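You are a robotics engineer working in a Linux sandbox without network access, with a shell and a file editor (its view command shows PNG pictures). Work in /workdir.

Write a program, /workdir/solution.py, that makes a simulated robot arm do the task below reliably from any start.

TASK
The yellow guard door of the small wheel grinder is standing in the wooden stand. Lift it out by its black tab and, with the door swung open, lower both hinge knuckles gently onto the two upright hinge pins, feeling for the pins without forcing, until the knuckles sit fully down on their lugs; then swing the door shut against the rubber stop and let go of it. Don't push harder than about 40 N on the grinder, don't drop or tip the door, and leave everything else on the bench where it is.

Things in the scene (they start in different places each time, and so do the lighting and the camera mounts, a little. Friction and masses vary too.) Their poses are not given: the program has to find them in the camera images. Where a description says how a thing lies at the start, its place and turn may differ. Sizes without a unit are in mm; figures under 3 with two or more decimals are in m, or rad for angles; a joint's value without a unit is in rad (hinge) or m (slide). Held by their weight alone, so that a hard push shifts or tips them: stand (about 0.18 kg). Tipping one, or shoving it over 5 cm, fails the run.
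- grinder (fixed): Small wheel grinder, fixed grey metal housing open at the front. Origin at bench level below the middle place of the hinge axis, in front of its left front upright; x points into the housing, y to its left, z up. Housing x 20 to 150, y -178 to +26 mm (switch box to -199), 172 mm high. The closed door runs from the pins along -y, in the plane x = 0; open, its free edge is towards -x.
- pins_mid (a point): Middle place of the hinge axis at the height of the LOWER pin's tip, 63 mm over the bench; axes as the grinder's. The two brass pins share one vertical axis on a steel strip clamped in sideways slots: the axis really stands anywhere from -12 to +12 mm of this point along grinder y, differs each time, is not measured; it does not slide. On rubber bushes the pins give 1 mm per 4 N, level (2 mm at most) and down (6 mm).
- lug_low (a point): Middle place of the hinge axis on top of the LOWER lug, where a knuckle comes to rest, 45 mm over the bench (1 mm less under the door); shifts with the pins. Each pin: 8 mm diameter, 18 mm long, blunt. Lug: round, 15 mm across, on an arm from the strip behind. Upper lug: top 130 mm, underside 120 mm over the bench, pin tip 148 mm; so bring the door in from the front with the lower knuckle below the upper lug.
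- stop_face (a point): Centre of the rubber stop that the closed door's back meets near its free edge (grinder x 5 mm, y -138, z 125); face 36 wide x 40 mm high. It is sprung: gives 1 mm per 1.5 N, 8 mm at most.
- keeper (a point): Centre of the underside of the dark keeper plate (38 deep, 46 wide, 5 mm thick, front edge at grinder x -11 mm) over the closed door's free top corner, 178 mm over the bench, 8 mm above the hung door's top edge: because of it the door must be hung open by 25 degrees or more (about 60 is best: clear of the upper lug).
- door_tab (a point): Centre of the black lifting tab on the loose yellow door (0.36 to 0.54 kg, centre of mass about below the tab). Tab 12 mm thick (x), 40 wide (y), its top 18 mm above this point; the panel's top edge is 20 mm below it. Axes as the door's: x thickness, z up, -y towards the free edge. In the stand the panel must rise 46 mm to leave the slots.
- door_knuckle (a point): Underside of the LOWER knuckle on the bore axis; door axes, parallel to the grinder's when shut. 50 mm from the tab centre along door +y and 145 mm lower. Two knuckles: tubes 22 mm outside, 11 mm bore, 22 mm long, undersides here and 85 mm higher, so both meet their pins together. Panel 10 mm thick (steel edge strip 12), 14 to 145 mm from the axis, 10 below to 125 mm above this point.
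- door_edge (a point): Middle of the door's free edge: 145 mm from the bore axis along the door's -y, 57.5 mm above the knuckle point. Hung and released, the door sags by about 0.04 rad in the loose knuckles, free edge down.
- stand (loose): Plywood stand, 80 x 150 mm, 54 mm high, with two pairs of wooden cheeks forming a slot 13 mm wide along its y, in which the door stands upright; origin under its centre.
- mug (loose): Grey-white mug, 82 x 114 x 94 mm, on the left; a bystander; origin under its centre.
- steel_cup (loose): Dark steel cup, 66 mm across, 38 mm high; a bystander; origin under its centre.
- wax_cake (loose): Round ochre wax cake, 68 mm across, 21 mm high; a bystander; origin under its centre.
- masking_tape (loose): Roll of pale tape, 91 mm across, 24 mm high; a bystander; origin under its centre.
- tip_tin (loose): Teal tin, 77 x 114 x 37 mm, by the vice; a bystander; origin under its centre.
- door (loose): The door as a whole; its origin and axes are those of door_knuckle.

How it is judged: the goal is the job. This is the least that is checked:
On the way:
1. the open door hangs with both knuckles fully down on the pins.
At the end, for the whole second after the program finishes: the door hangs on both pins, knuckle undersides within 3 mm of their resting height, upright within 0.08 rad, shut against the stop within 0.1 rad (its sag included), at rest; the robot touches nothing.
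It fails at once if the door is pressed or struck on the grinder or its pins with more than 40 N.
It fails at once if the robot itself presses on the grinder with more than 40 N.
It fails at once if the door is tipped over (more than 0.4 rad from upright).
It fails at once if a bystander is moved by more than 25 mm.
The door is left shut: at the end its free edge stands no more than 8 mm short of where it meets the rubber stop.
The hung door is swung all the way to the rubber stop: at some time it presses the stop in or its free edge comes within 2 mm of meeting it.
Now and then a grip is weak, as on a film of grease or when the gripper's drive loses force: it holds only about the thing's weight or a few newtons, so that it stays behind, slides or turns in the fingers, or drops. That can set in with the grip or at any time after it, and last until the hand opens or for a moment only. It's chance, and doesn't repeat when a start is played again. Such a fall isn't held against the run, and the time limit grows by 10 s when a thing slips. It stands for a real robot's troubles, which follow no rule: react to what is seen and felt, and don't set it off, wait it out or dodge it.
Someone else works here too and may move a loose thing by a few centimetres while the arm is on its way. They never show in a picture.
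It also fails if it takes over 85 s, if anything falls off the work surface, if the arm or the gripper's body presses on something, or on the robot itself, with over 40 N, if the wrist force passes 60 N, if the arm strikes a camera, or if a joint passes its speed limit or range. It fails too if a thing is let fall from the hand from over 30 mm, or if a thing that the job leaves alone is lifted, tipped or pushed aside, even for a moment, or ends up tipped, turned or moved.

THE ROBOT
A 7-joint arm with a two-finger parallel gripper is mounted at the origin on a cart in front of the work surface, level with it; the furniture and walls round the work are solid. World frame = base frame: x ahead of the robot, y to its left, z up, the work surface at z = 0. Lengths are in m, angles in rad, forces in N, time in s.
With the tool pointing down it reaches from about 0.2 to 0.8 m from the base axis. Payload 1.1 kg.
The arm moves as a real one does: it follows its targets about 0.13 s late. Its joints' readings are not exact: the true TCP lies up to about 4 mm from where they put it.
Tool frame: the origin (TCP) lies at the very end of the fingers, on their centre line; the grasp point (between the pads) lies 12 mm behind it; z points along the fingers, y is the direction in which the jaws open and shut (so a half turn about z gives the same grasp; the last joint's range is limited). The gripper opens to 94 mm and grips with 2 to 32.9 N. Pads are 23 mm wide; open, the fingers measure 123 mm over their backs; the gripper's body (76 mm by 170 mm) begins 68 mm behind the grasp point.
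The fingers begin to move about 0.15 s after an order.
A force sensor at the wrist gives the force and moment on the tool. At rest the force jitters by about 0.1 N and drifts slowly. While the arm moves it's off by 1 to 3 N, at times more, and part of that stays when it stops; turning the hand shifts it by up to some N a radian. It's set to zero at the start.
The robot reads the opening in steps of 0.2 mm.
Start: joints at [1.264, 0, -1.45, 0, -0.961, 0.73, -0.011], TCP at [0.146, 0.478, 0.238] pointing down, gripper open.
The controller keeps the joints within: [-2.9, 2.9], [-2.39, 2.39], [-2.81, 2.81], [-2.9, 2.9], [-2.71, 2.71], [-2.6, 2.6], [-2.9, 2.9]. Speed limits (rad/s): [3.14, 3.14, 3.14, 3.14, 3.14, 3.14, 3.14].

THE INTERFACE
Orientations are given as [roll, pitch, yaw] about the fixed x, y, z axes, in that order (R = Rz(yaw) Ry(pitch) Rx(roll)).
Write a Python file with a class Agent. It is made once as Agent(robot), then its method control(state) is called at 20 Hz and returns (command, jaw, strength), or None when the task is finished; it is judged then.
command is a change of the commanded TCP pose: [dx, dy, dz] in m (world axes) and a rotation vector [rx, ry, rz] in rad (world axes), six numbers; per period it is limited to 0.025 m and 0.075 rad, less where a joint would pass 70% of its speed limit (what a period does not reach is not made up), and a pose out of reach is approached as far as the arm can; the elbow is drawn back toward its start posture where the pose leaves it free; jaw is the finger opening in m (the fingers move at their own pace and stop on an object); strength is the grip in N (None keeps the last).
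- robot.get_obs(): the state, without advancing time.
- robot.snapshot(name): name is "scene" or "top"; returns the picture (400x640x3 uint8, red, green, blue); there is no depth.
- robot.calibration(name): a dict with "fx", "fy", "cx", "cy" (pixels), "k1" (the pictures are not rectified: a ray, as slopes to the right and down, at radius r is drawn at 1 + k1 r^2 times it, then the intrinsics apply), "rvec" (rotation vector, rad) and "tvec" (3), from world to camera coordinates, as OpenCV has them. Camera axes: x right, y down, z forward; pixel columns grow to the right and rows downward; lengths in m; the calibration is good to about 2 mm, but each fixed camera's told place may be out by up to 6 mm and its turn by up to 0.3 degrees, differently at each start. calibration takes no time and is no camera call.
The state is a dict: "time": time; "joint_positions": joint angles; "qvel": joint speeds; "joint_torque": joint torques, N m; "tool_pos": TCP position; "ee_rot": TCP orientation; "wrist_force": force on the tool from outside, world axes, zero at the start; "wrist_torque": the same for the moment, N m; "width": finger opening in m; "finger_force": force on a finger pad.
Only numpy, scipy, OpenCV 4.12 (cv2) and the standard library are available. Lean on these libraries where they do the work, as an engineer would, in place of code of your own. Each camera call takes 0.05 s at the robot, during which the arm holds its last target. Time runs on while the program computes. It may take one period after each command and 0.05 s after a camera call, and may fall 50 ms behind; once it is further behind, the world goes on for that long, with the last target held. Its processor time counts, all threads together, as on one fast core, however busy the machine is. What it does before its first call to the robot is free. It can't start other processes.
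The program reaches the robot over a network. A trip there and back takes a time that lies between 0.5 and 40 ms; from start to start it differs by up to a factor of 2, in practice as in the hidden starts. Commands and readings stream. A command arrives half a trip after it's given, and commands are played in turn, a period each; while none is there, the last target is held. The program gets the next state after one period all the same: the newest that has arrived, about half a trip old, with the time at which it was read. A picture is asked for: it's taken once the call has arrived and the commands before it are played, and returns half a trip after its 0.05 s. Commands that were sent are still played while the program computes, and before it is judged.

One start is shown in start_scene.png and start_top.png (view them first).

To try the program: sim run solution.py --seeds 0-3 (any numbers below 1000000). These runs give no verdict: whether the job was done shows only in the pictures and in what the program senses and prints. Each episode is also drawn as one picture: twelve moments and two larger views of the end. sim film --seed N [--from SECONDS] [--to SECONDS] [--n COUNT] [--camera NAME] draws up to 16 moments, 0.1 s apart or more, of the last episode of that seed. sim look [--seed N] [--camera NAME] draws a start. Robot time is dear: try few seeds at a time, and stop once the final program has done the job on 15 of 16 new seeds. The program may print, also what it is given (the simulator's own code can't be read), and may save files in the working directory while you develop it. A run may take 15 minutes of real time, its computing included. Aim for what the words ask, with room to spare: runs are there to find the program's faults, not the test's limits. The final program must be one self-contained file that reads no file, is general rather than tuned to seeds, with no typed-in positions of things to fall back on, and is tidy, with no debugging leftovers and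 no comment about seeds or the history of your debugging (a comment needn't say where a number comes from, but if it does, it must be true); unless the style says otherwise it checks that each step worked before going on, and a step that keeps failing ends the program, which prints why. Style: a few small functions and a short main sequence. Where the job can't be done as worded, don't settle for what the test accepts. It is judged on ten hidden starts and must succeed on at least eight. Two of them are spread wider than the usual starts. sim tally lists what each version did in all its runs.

View /workdir/start_scene.png

View /workdir/start_top.png

```bash
cd /workdir; ls -la; sim --help; sim run --help; sim look --help; sim film --help; nproc; python3 -c "import cv2,scipy,numpy;print(cv2.__version__,scipy.__version__,numpy.__version__)"
```

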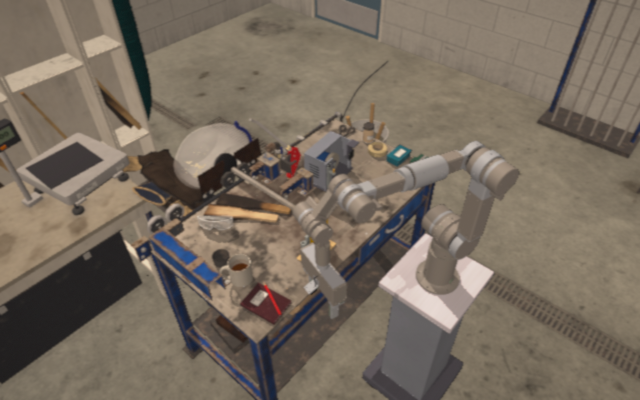

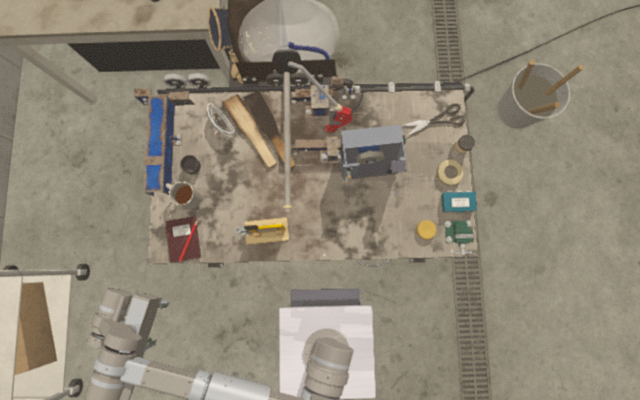

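```text
total 716
drwxr-xr-x  3 agent agent   4096 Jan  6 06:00 .
drwxr-xr-x 23 root  root    4096 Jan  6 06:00 ..
drwxr-xr-x  2 agent agent   4096 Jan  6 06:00 pics
-rw-r--r--  1 agent agent 310435 Jan  1  1970 start_scene.png
-rw-r--r--  1 agent agent 409600 Jan  1  1970 start_top.png
usage: sim [-h] {run,look,film,tally} ...

positional arguments:
  {run,look,film,tally}

options:
  -h, --help            show this help message and exit
usage: sim run [-h] [--seeds SEEDS] [--film] program

positional arguments:
  program

options:
  -h, --help     show this help message and exit
  --seeds SEEDS
  --film
usage: sim look [-h] [--seed SEED] [--camera CAMERA]

options:
  -h, --help       show this help message and exit
  --seed SEED
  --camera CAMERA
usage: sim film [-h] [--seed SEED] [--from START] [--to STOP] [--n N]
                [--camera CAMERA]

options:
  -h, --help       show this help message and exit
  --seed SEED
  --from START
  --to STOP
  --n N
  --camera CAMERA
4
4.12.0 1.16.1 2.3.5
```

```bash
cd /workdir; mkdir -p dev data; cat > dev/grab.py <<'E'
import numpy as np, cv2, pickle, time, os, glob
class Agent:
    def __init__(s, robot):
        s.r=robot
    def control(s, st):
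        d={'state':st}
        for n in ('top','scene'):
            d[n]=[s.r.snapshot(n) for _ in range(3)]
            d['c'+n]=s.r.calibration(n)
        k=len(glob.glob('/workdir/data/g*.pkl'))
        fn='/workdir/data/g_%d.pkl'%(abs(hash(round(float(d['ctop']['tvec'][0]),9)))%100000)
        pickle.dump(d,open(fn,'wb'))
        print(fn, st, d['ctop'], d['cscene'])
        return None
E
sim run dev/grab.py --seeds 0-3; ls data pics; sim tally
```

```text
seed 0: ran (1.67 s)
  peaks (forces smoothed over 0.04 s; joint_speed as a share of its limit): {'wrist_N': 0.02, 'joint_speed': 0.0}
  printed:
    /workdir/data/g_6880.pkl {'time': 0.0, 'joint_positions': array([ 1.26448088e+00,  9.69620822e-04, -1.45149472e+00,  9.50403934e-05,
           -9.61323086e-01,  7.29552012e-01, -1.04636223e-02]), 'qvel': array([-1.59400809e-03, -7.07210419e-04, -1.56794491e-03,  8.85703331e-05,
            1.08741272e-03,  2.04710286e-03,  2.99909208e-04]), 'joint_torque': array([-1.43990555e-02, -2.03998261e+01,  1.57977164e+01, -4.24408692e-01,
            1.34497508e+00, -8.36659324e-07,  1.38810869e-02]), 'tool_pos': array([0.14558529, 0.47788849, 0.23769308]), 'ee_rot': array([ 3.14148001e+00, -1.74570282e-03, -1.86663675e+00]), 'wrist_force': array([0., 0., 0.]), 'wrist_torque': array([-0.00157727, -0.00102024, -0.00237247]), 'finger_force': 0.0, 'width': 0.093972} {'fx': 399.818324998545, 'fy': 399.818324998545, 'cx': 324.0613974587466, 'cy': 198.20586362516815, 'k1': -0.026510261611727596, 'rvec': array([ 2.13103389, -2.12507264,  0.19436086]), 'tvec': array([0.01984371, 0.54928129, 1.34224433])} {'fx': 478.55329562956086, 'fy': 478.55329562956086, 'cx': 323.9916736377919, 'cy': 192.48785983263613, 'k1': -0.00021639248791723823, 'rvec': array([ 0.85911735, -2.51353653,  1.07272555]), 'tvec': array([0.38898114, 0.2962523 , 1.76083086])}
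seed 1: ran (1.68 s)
  peaks (forces smoothed over 0.04 s; joint_speed as a share of its limit): {'wrist_N': 0.02, 'joint_speed': 0.0}
  printed:
    /workdir/data/g_96980.pkl {'time': 0.0, 'joint_positions': array([ 1.26450406e+00,  9.90869286e-04, -1.45152706e+00,  7.19616772e-05,
           -9.61316536e-01,  7.29613339e-01, -1.05094502e-02]), 'qvel': array([-0.0013641 , -0.00012333,  0.00143162,  0.00144868,  0.00128476,
            0.00085371,  0.00075034]), 'joint_torque': array([-1.23666860e-02, -2.03847034e+01,  1.58049865e+01, -4.06406739e-01,
            1.35844624e+00,  5.80736232e-03,  1.36443052e-02]), 'tool_pos': array([0.14557478, 0.4778633 , 0.23766701]), 'ee_rot': array([ 3.14150170e+00, -1.85429303e-03, -1.86657050e+00]), 'wrist_force': array([0., 0., 0.]), 'wrist_torque': array([ 0.00234117, -0.0053565 ,  0.00158477]), 'finger_force': 0.0, 'width': 0.093972} {'fx': 399.818324998545, 'fy': 399.818324998545, 'cx': 324.0613974587466, 'cy': 198.20586362516815, 'k1': -0.026510261611727596, 'rvec': array([ 2.12256234, -2.16285245,  0.17264243]), 'tvec': array([0.01366401, 0.51503353, 1.35094143])} {'fx': 478.55329562956086, 'fy': 478.55329562956086, 'cx': 323.9916736377919, 'cy': 192.48785983263613, 'k1': -0.00021639248791723823, 'rvec': array([ 0.91466855, -2.49094963,  1.07370094]), 'tvec': array([0.43331881, 0.31356969, 1.75746993])}
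seed 2: ran (1.65 s)
  peaks (forces smoothed over 0.04 s; joint_speed as a share of its limit): {'wrist_N': 0.02, 'joint_speed': 0.0}
  printed:
    /workdir/data/g_57560.pkl {'time': 0.0, 'joint_positions': array([ 1.26453527e+00,  9.91662886e-04, -1.45151214e+00,  9.28782740e-05,
           -9.61341762e-01,  7.29631940e-01, -1.04939984e-02]), 'qvel': array([ 9.58255463e-04,  5.03955260e-04,  6.76313478e-04, -1.05761233e-03,
            1.09068207e-03,  5.15060996e-05,  2.64344027e-04]), 'joint_torque': array([-1.46718759e-02, -2.03985843e+01,  1.57823843e+01, -4.24573646e-01,
            1.34911812e+00,  1.02552347e-03, -2.47656794e-03]), 'tool_pos': array([0.14554885, 0.47786052, 0.23767191]), 'ee_rot': array([ 3.14148065e+00, -1.88378261e-03, -1.86655223e+00]), 'wrist_force': array([0., 0., 0.]), 'wrist_torque': array([ 0.00058962,  0.00307607, -0.00167534]), 'finger_force': 0.0, 'width': 0.093972} {'fx': 399.818324998545, 'fy': 399.818324998545, 'cx': 324.0613974587466, 'cy': 198.20586362516815, 'k1': -0.026510261611727596, 'rvec': array([ 2.09537314, -2.15862561,  0.18136042]), 'tvec': array([0.02542819, 0.53303045, 1.37114427])} {'fx': 478.55329562956086, 'fy': 478.55329562956086, 'cx': 323.9916736377919, 'cy': 192.48785983263613, 'k1': -0.00021639248791723823, 'rvec': array([ 0.91409655, -2.49832299,  1.07580448]), 'tvec': array([0.39311088, 0.31410503, 1.76466139])}
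seed 3: ran (1.67 s)
  peaks (forces smoothed over 0.04 s; joint_speed as a share of its limit): {'wrist_N': 0.02, 'joint_speed': 0.0}
  printed:
    /workdir/data/g_14816.pkl {'time': 0.0, 'joint_positions': array([ 1.26451278e+00,  9.87491073e-04, -1.45153530e+00,  9.02433954e-05,
           -9.61285331e-01,  7.29601122e-01, -1.04866874e-02]), 'qvel': array([ 1.37589149e-04,  8.14247490e-04, -5.76140290e-04, -6.91554848e-04,
            3.28982600e-04, -1.29628427e-03,  5.93171535e-05]), 'joint_torque': array([ 6.81666438e-04, -2.03921264e+01,  1.57902797e+01, -4.38384547e-01,
            1.34872496e+00,  9.80315232e-03,  1.68004897e-02]), 'tool_pos': array([0.14556763, 0.47787921, 0.23766701]), 'ee_rot': array([ 3.14148400e+00, -1.81555199e-03, -1.86658235e+00]), 'wrist_force': array([0., 0., 0.]), 'wrist_torque': array([-0.00155815, -0.00216611, -0.00331236]), 'finger_force': 0.0, 'width': 0.093972} {'fx': 399.818324998545, 'fy': 399.818324998545, 'cx': 324.0613974587466, 'cy': 198.20586362516815, 'k1': -0.026510261611727596, 'rvec': array([ 2.12122361, -2.14842148,  0.17002308]), 'tvec': array([0.01586235, 0.53005852, 1.37036275])} {'fx': 478.55329562956086, 'fy': 478.55329562956086, 'cx': 323.9916736377919, 'cy': 192.48785983263613, 'k1': -0.00021639248791723823, 'rvec': array([ 0.94566718, -2.48958031,  1.08649047]), 'tvec': array([0.40254503, 0.33159248, 1.76785967])}
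4 run
data:
g_14816.pkl
g_57560.pkl
g_6880.pkl
g_96980.pkl

pics:
version 1, dev/grab.py: 4 runs, on seeds 0-3; peak wrist force 0 N, highest fall 0 mm, largest shift of a thing to be left alone 0 mm
The program as it stands hasn't run.
```

```bash
cd /workdir; cat > dev/util.py <<'E'
import numpy as np, cv2, pickle
def proj(c,P):
    K=np.array([[c['fx'],0,c['cx']],[0,c['fy'],c['cy']],[0,0,1]])
    return cv2.projectPoints(np.asarray(P,float).reshape(-1,3),c['rvec'],c['tvec'],K,np.array([c['k1'],0,0,0]))[0].reshape(-1,2)
def campos(c):
    R=cv2.Rodrigues(c['rvec'])[0]; return -R.T@c['tvec']
def ray(c,uv,z):
    K=np.array([[c['fx'],0,c['cx']],[0,c['fy'],c['cy']],[0,0,1]])
    n=cv2.undistortPoints(np.asarray(uv,float).reshape(-1,1,2),K,np.array([c['k1'],0,0,0])).reshape(-1,2)
    R=cv2.Rodrigues(c['rvec'])[0]; d=np.c_[n,np.ones(len(n))]@R; o=campos(c)
    return o+d*((z-o[2])/d[:,2])[:,None]
E
cat > dev/v.py <<'E'
import sys; sys.path.insert(0,'dev')
from util import *
T=[];S=[]
for f in [6880,96980,57560,14816]:
    d=pickle.load(open(f'data/g_{f}.pkl','rb'))
    print(campos(d['ctop']),campos(d['cscene']), np.std(d['top'][0].astype(float)-d['top'][1]))
    t=np.mean(d['top'],0).astype(np.uint8); s=np.mean(d['scene'],0).astype(np.uint8)
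    T.append(cv2.resize(t[100:270,210:440],None,fx=4,fy=4,interpolation=cv2.INTER_CUBIC))
    S.append(cv2.resize(s[110:280,220:450],None,fx=4,fy=4,interpolation=cv2.INTER_CUBIC))
for n,A in (('t',T),('s',S)):
    cv2.imwrite(f'pics/{n}.png',np.vstack([np.hstack(A[:2]),np.hstack(A[2:])])[...,::-1])
E
python3 dev/v.py; sim look --seed 0; ls pics
```

View /workdir/pics/t.png

View /workdir/pics/s.png

```text
[0.29990647 0.02390013 1.41887577] [-0.3820959   1.06882361  1.43220665] 3.356683783619438
[0.2996827  0.01320953 1.41439202] [-0.36592479  1.08720845  1.43487579] 3.5391436603772943
[0.28595462 0.00568497 1.44326099] [-0.38676085  1.06852364  1.44079882] 3.48371823421724
[0.30120493 0.00525884 1.4381779 ] [-0.37720787  1.08019977  1.44506282] 3.4102464886359938
picture: /workdir/pics/look_1.png
look_1.png
s.png
t.png
```

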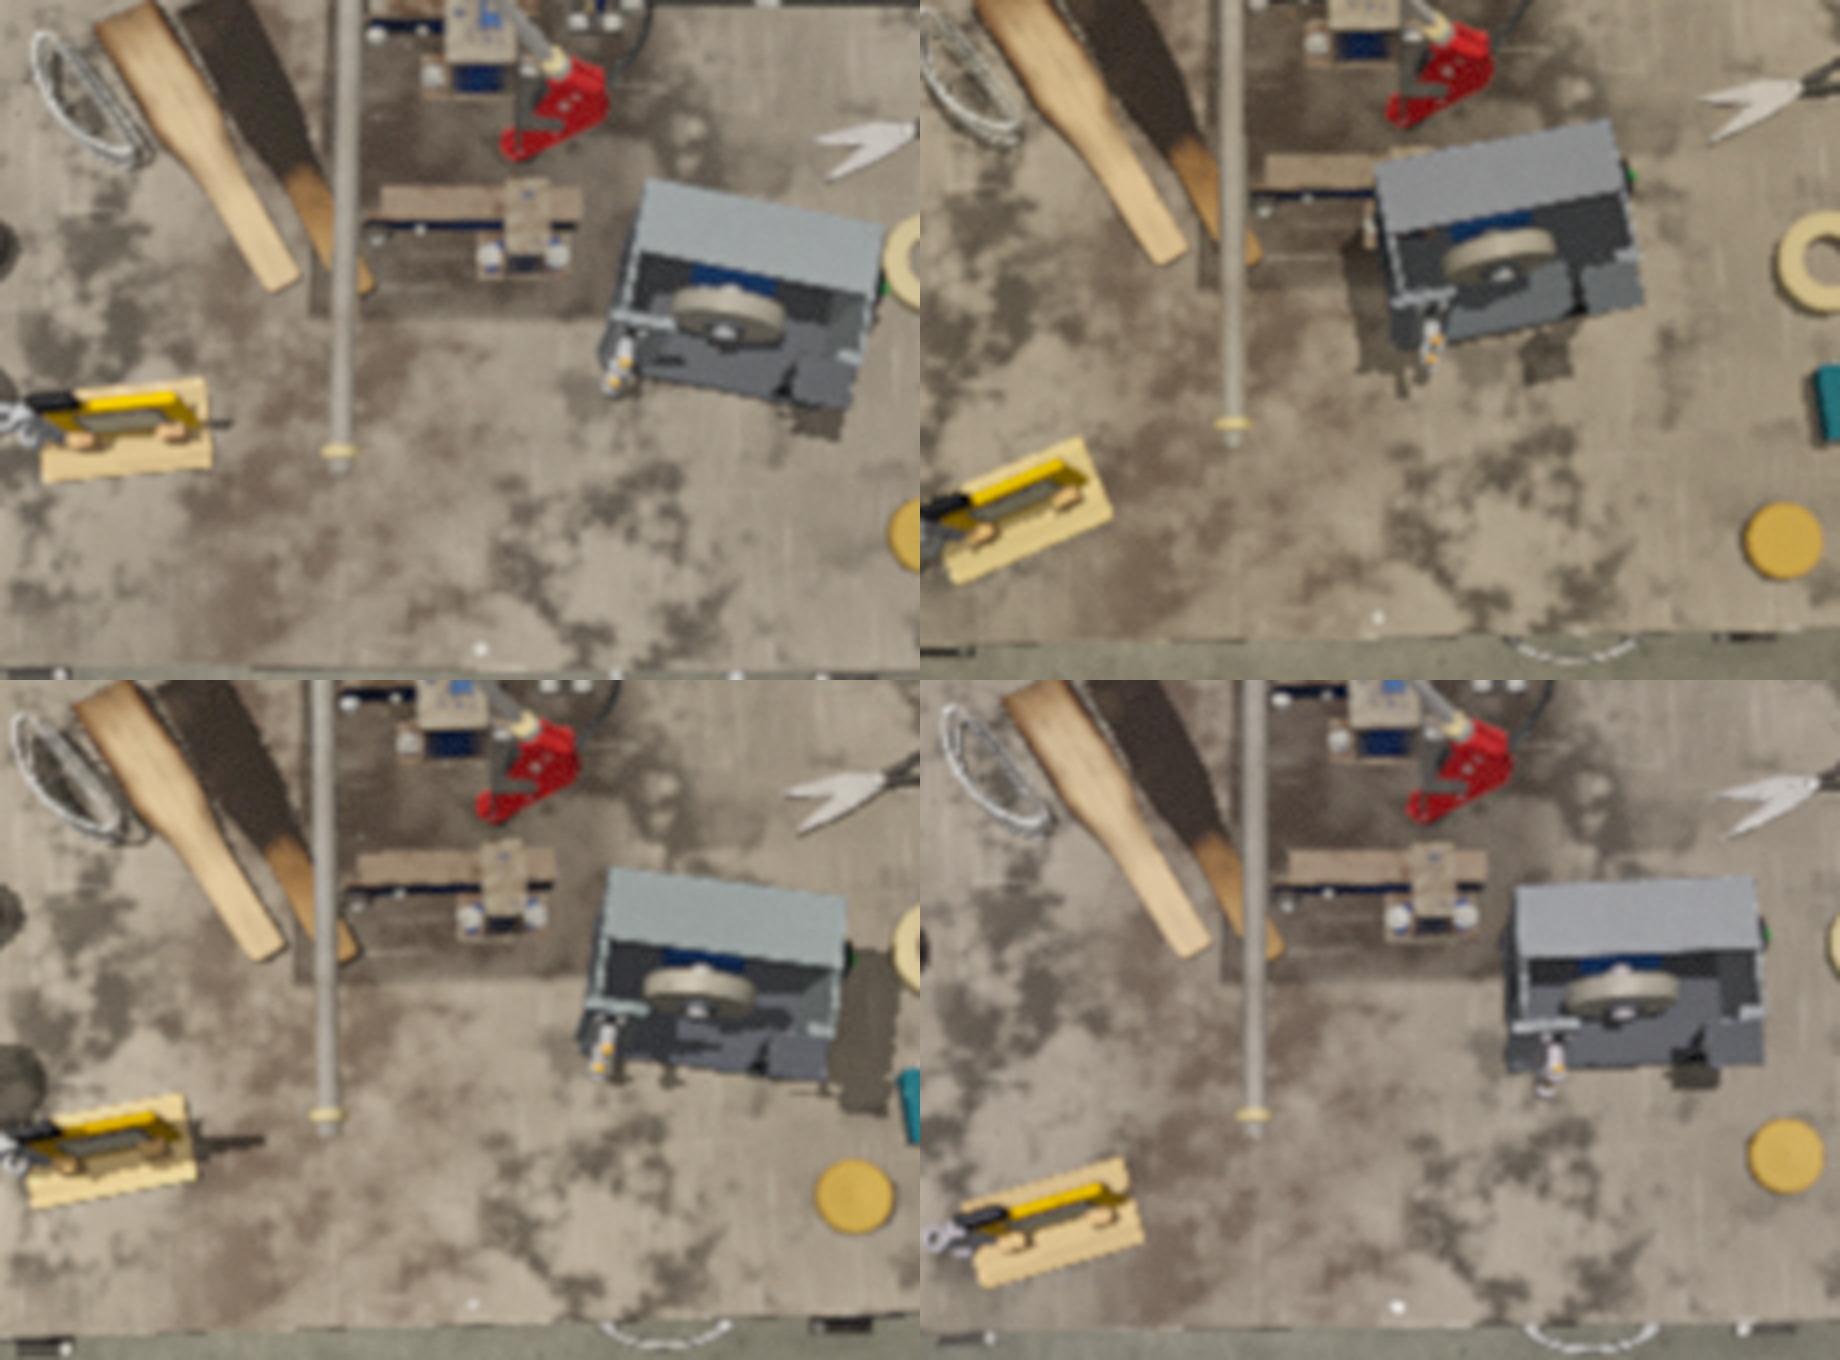

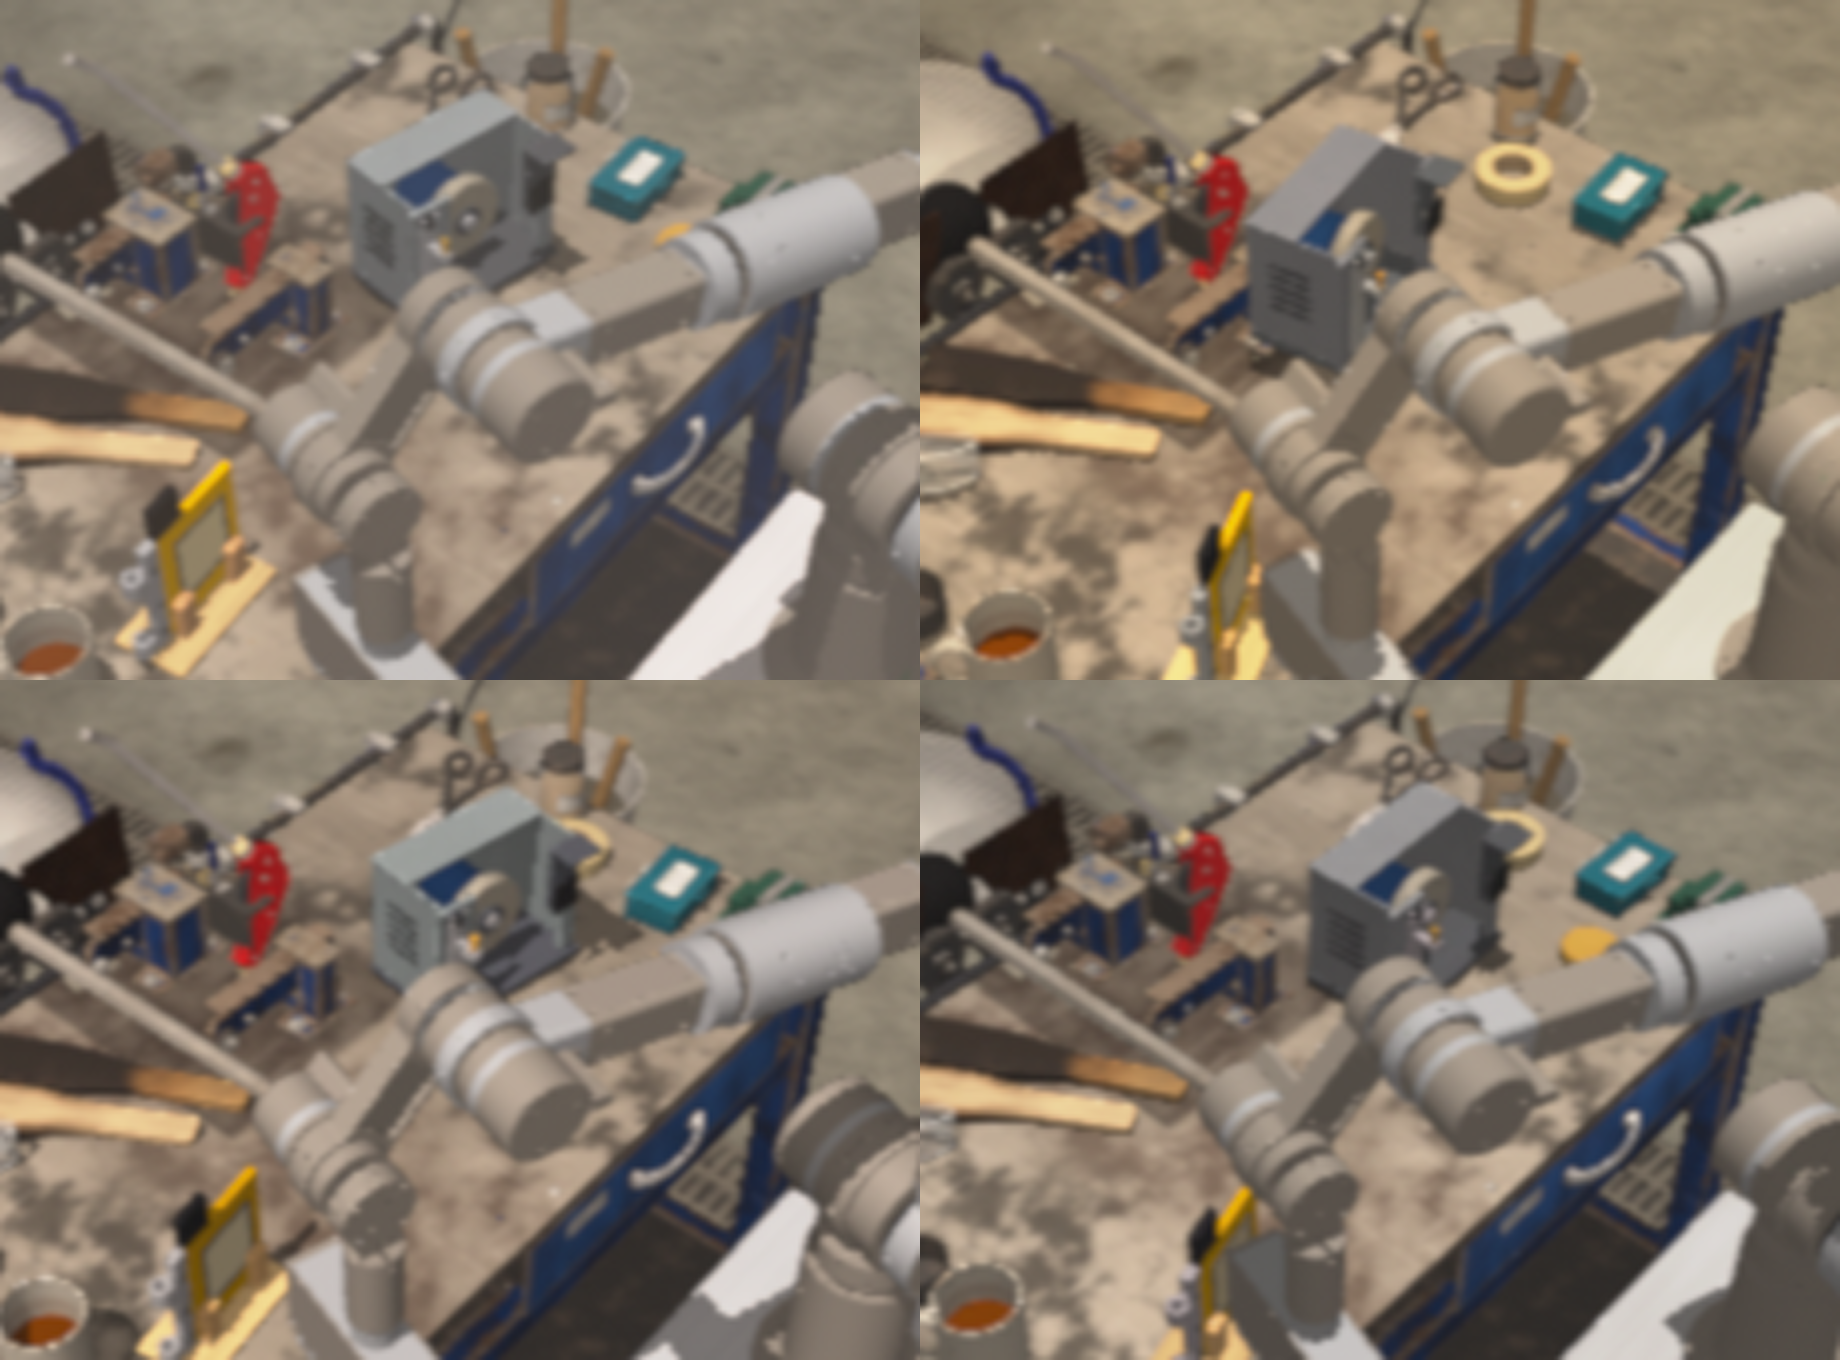

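```bash
cd /workdir; cat > dev/v2.py <<'E'
import sys; sys.path.insert(0,'dev')
from util import *
def rect(d,n,x0,x1,y0,y1,z,res):
    xs=np.arange(x1,x0,-res); ys=np.arange(y1,y0,-res)
    X,Y=np.meshgrid(xs,ys,indexing='ij')
    uv=proj(d['c'+n],np.c_[X.ravel(),Y.ravel(),np.full(X.size,z)]).reshape(*X.shape,2).astype(np.float32)
    return cv2.remap(np.mean(d[n],0).astype(np.float32),uv[...,0],uv[...,1],cv2.INTER_CUBIC).clip(0,255).astype(np.uint8)
if __name__=='__main__':
  T=[];S=[]
  for f in [6880,96980,57560,14816]:
    d=pickle.load(open(f'data/g_{f}.pkl','rb'))
    T.append(rect(d,'top',0.46,0.78,-0.36,0.04,0.172,0.00045))
    S.append(rect(d,'top',0.26,0.48,0.10,0.38,0.14,0.0003))
  for n,A in (('t',T),('s',S)):
    cv2.imwrite(f'pics/{n}.png',np.vstack([np.hstack(A[:2]),np.hstack(A[2:])])[...,::-1])
E
python3 dev/v2.py
```

View /workdir/pics/t.png

View /workdir/pics/s.png

View /workdir/pics/look_1.png

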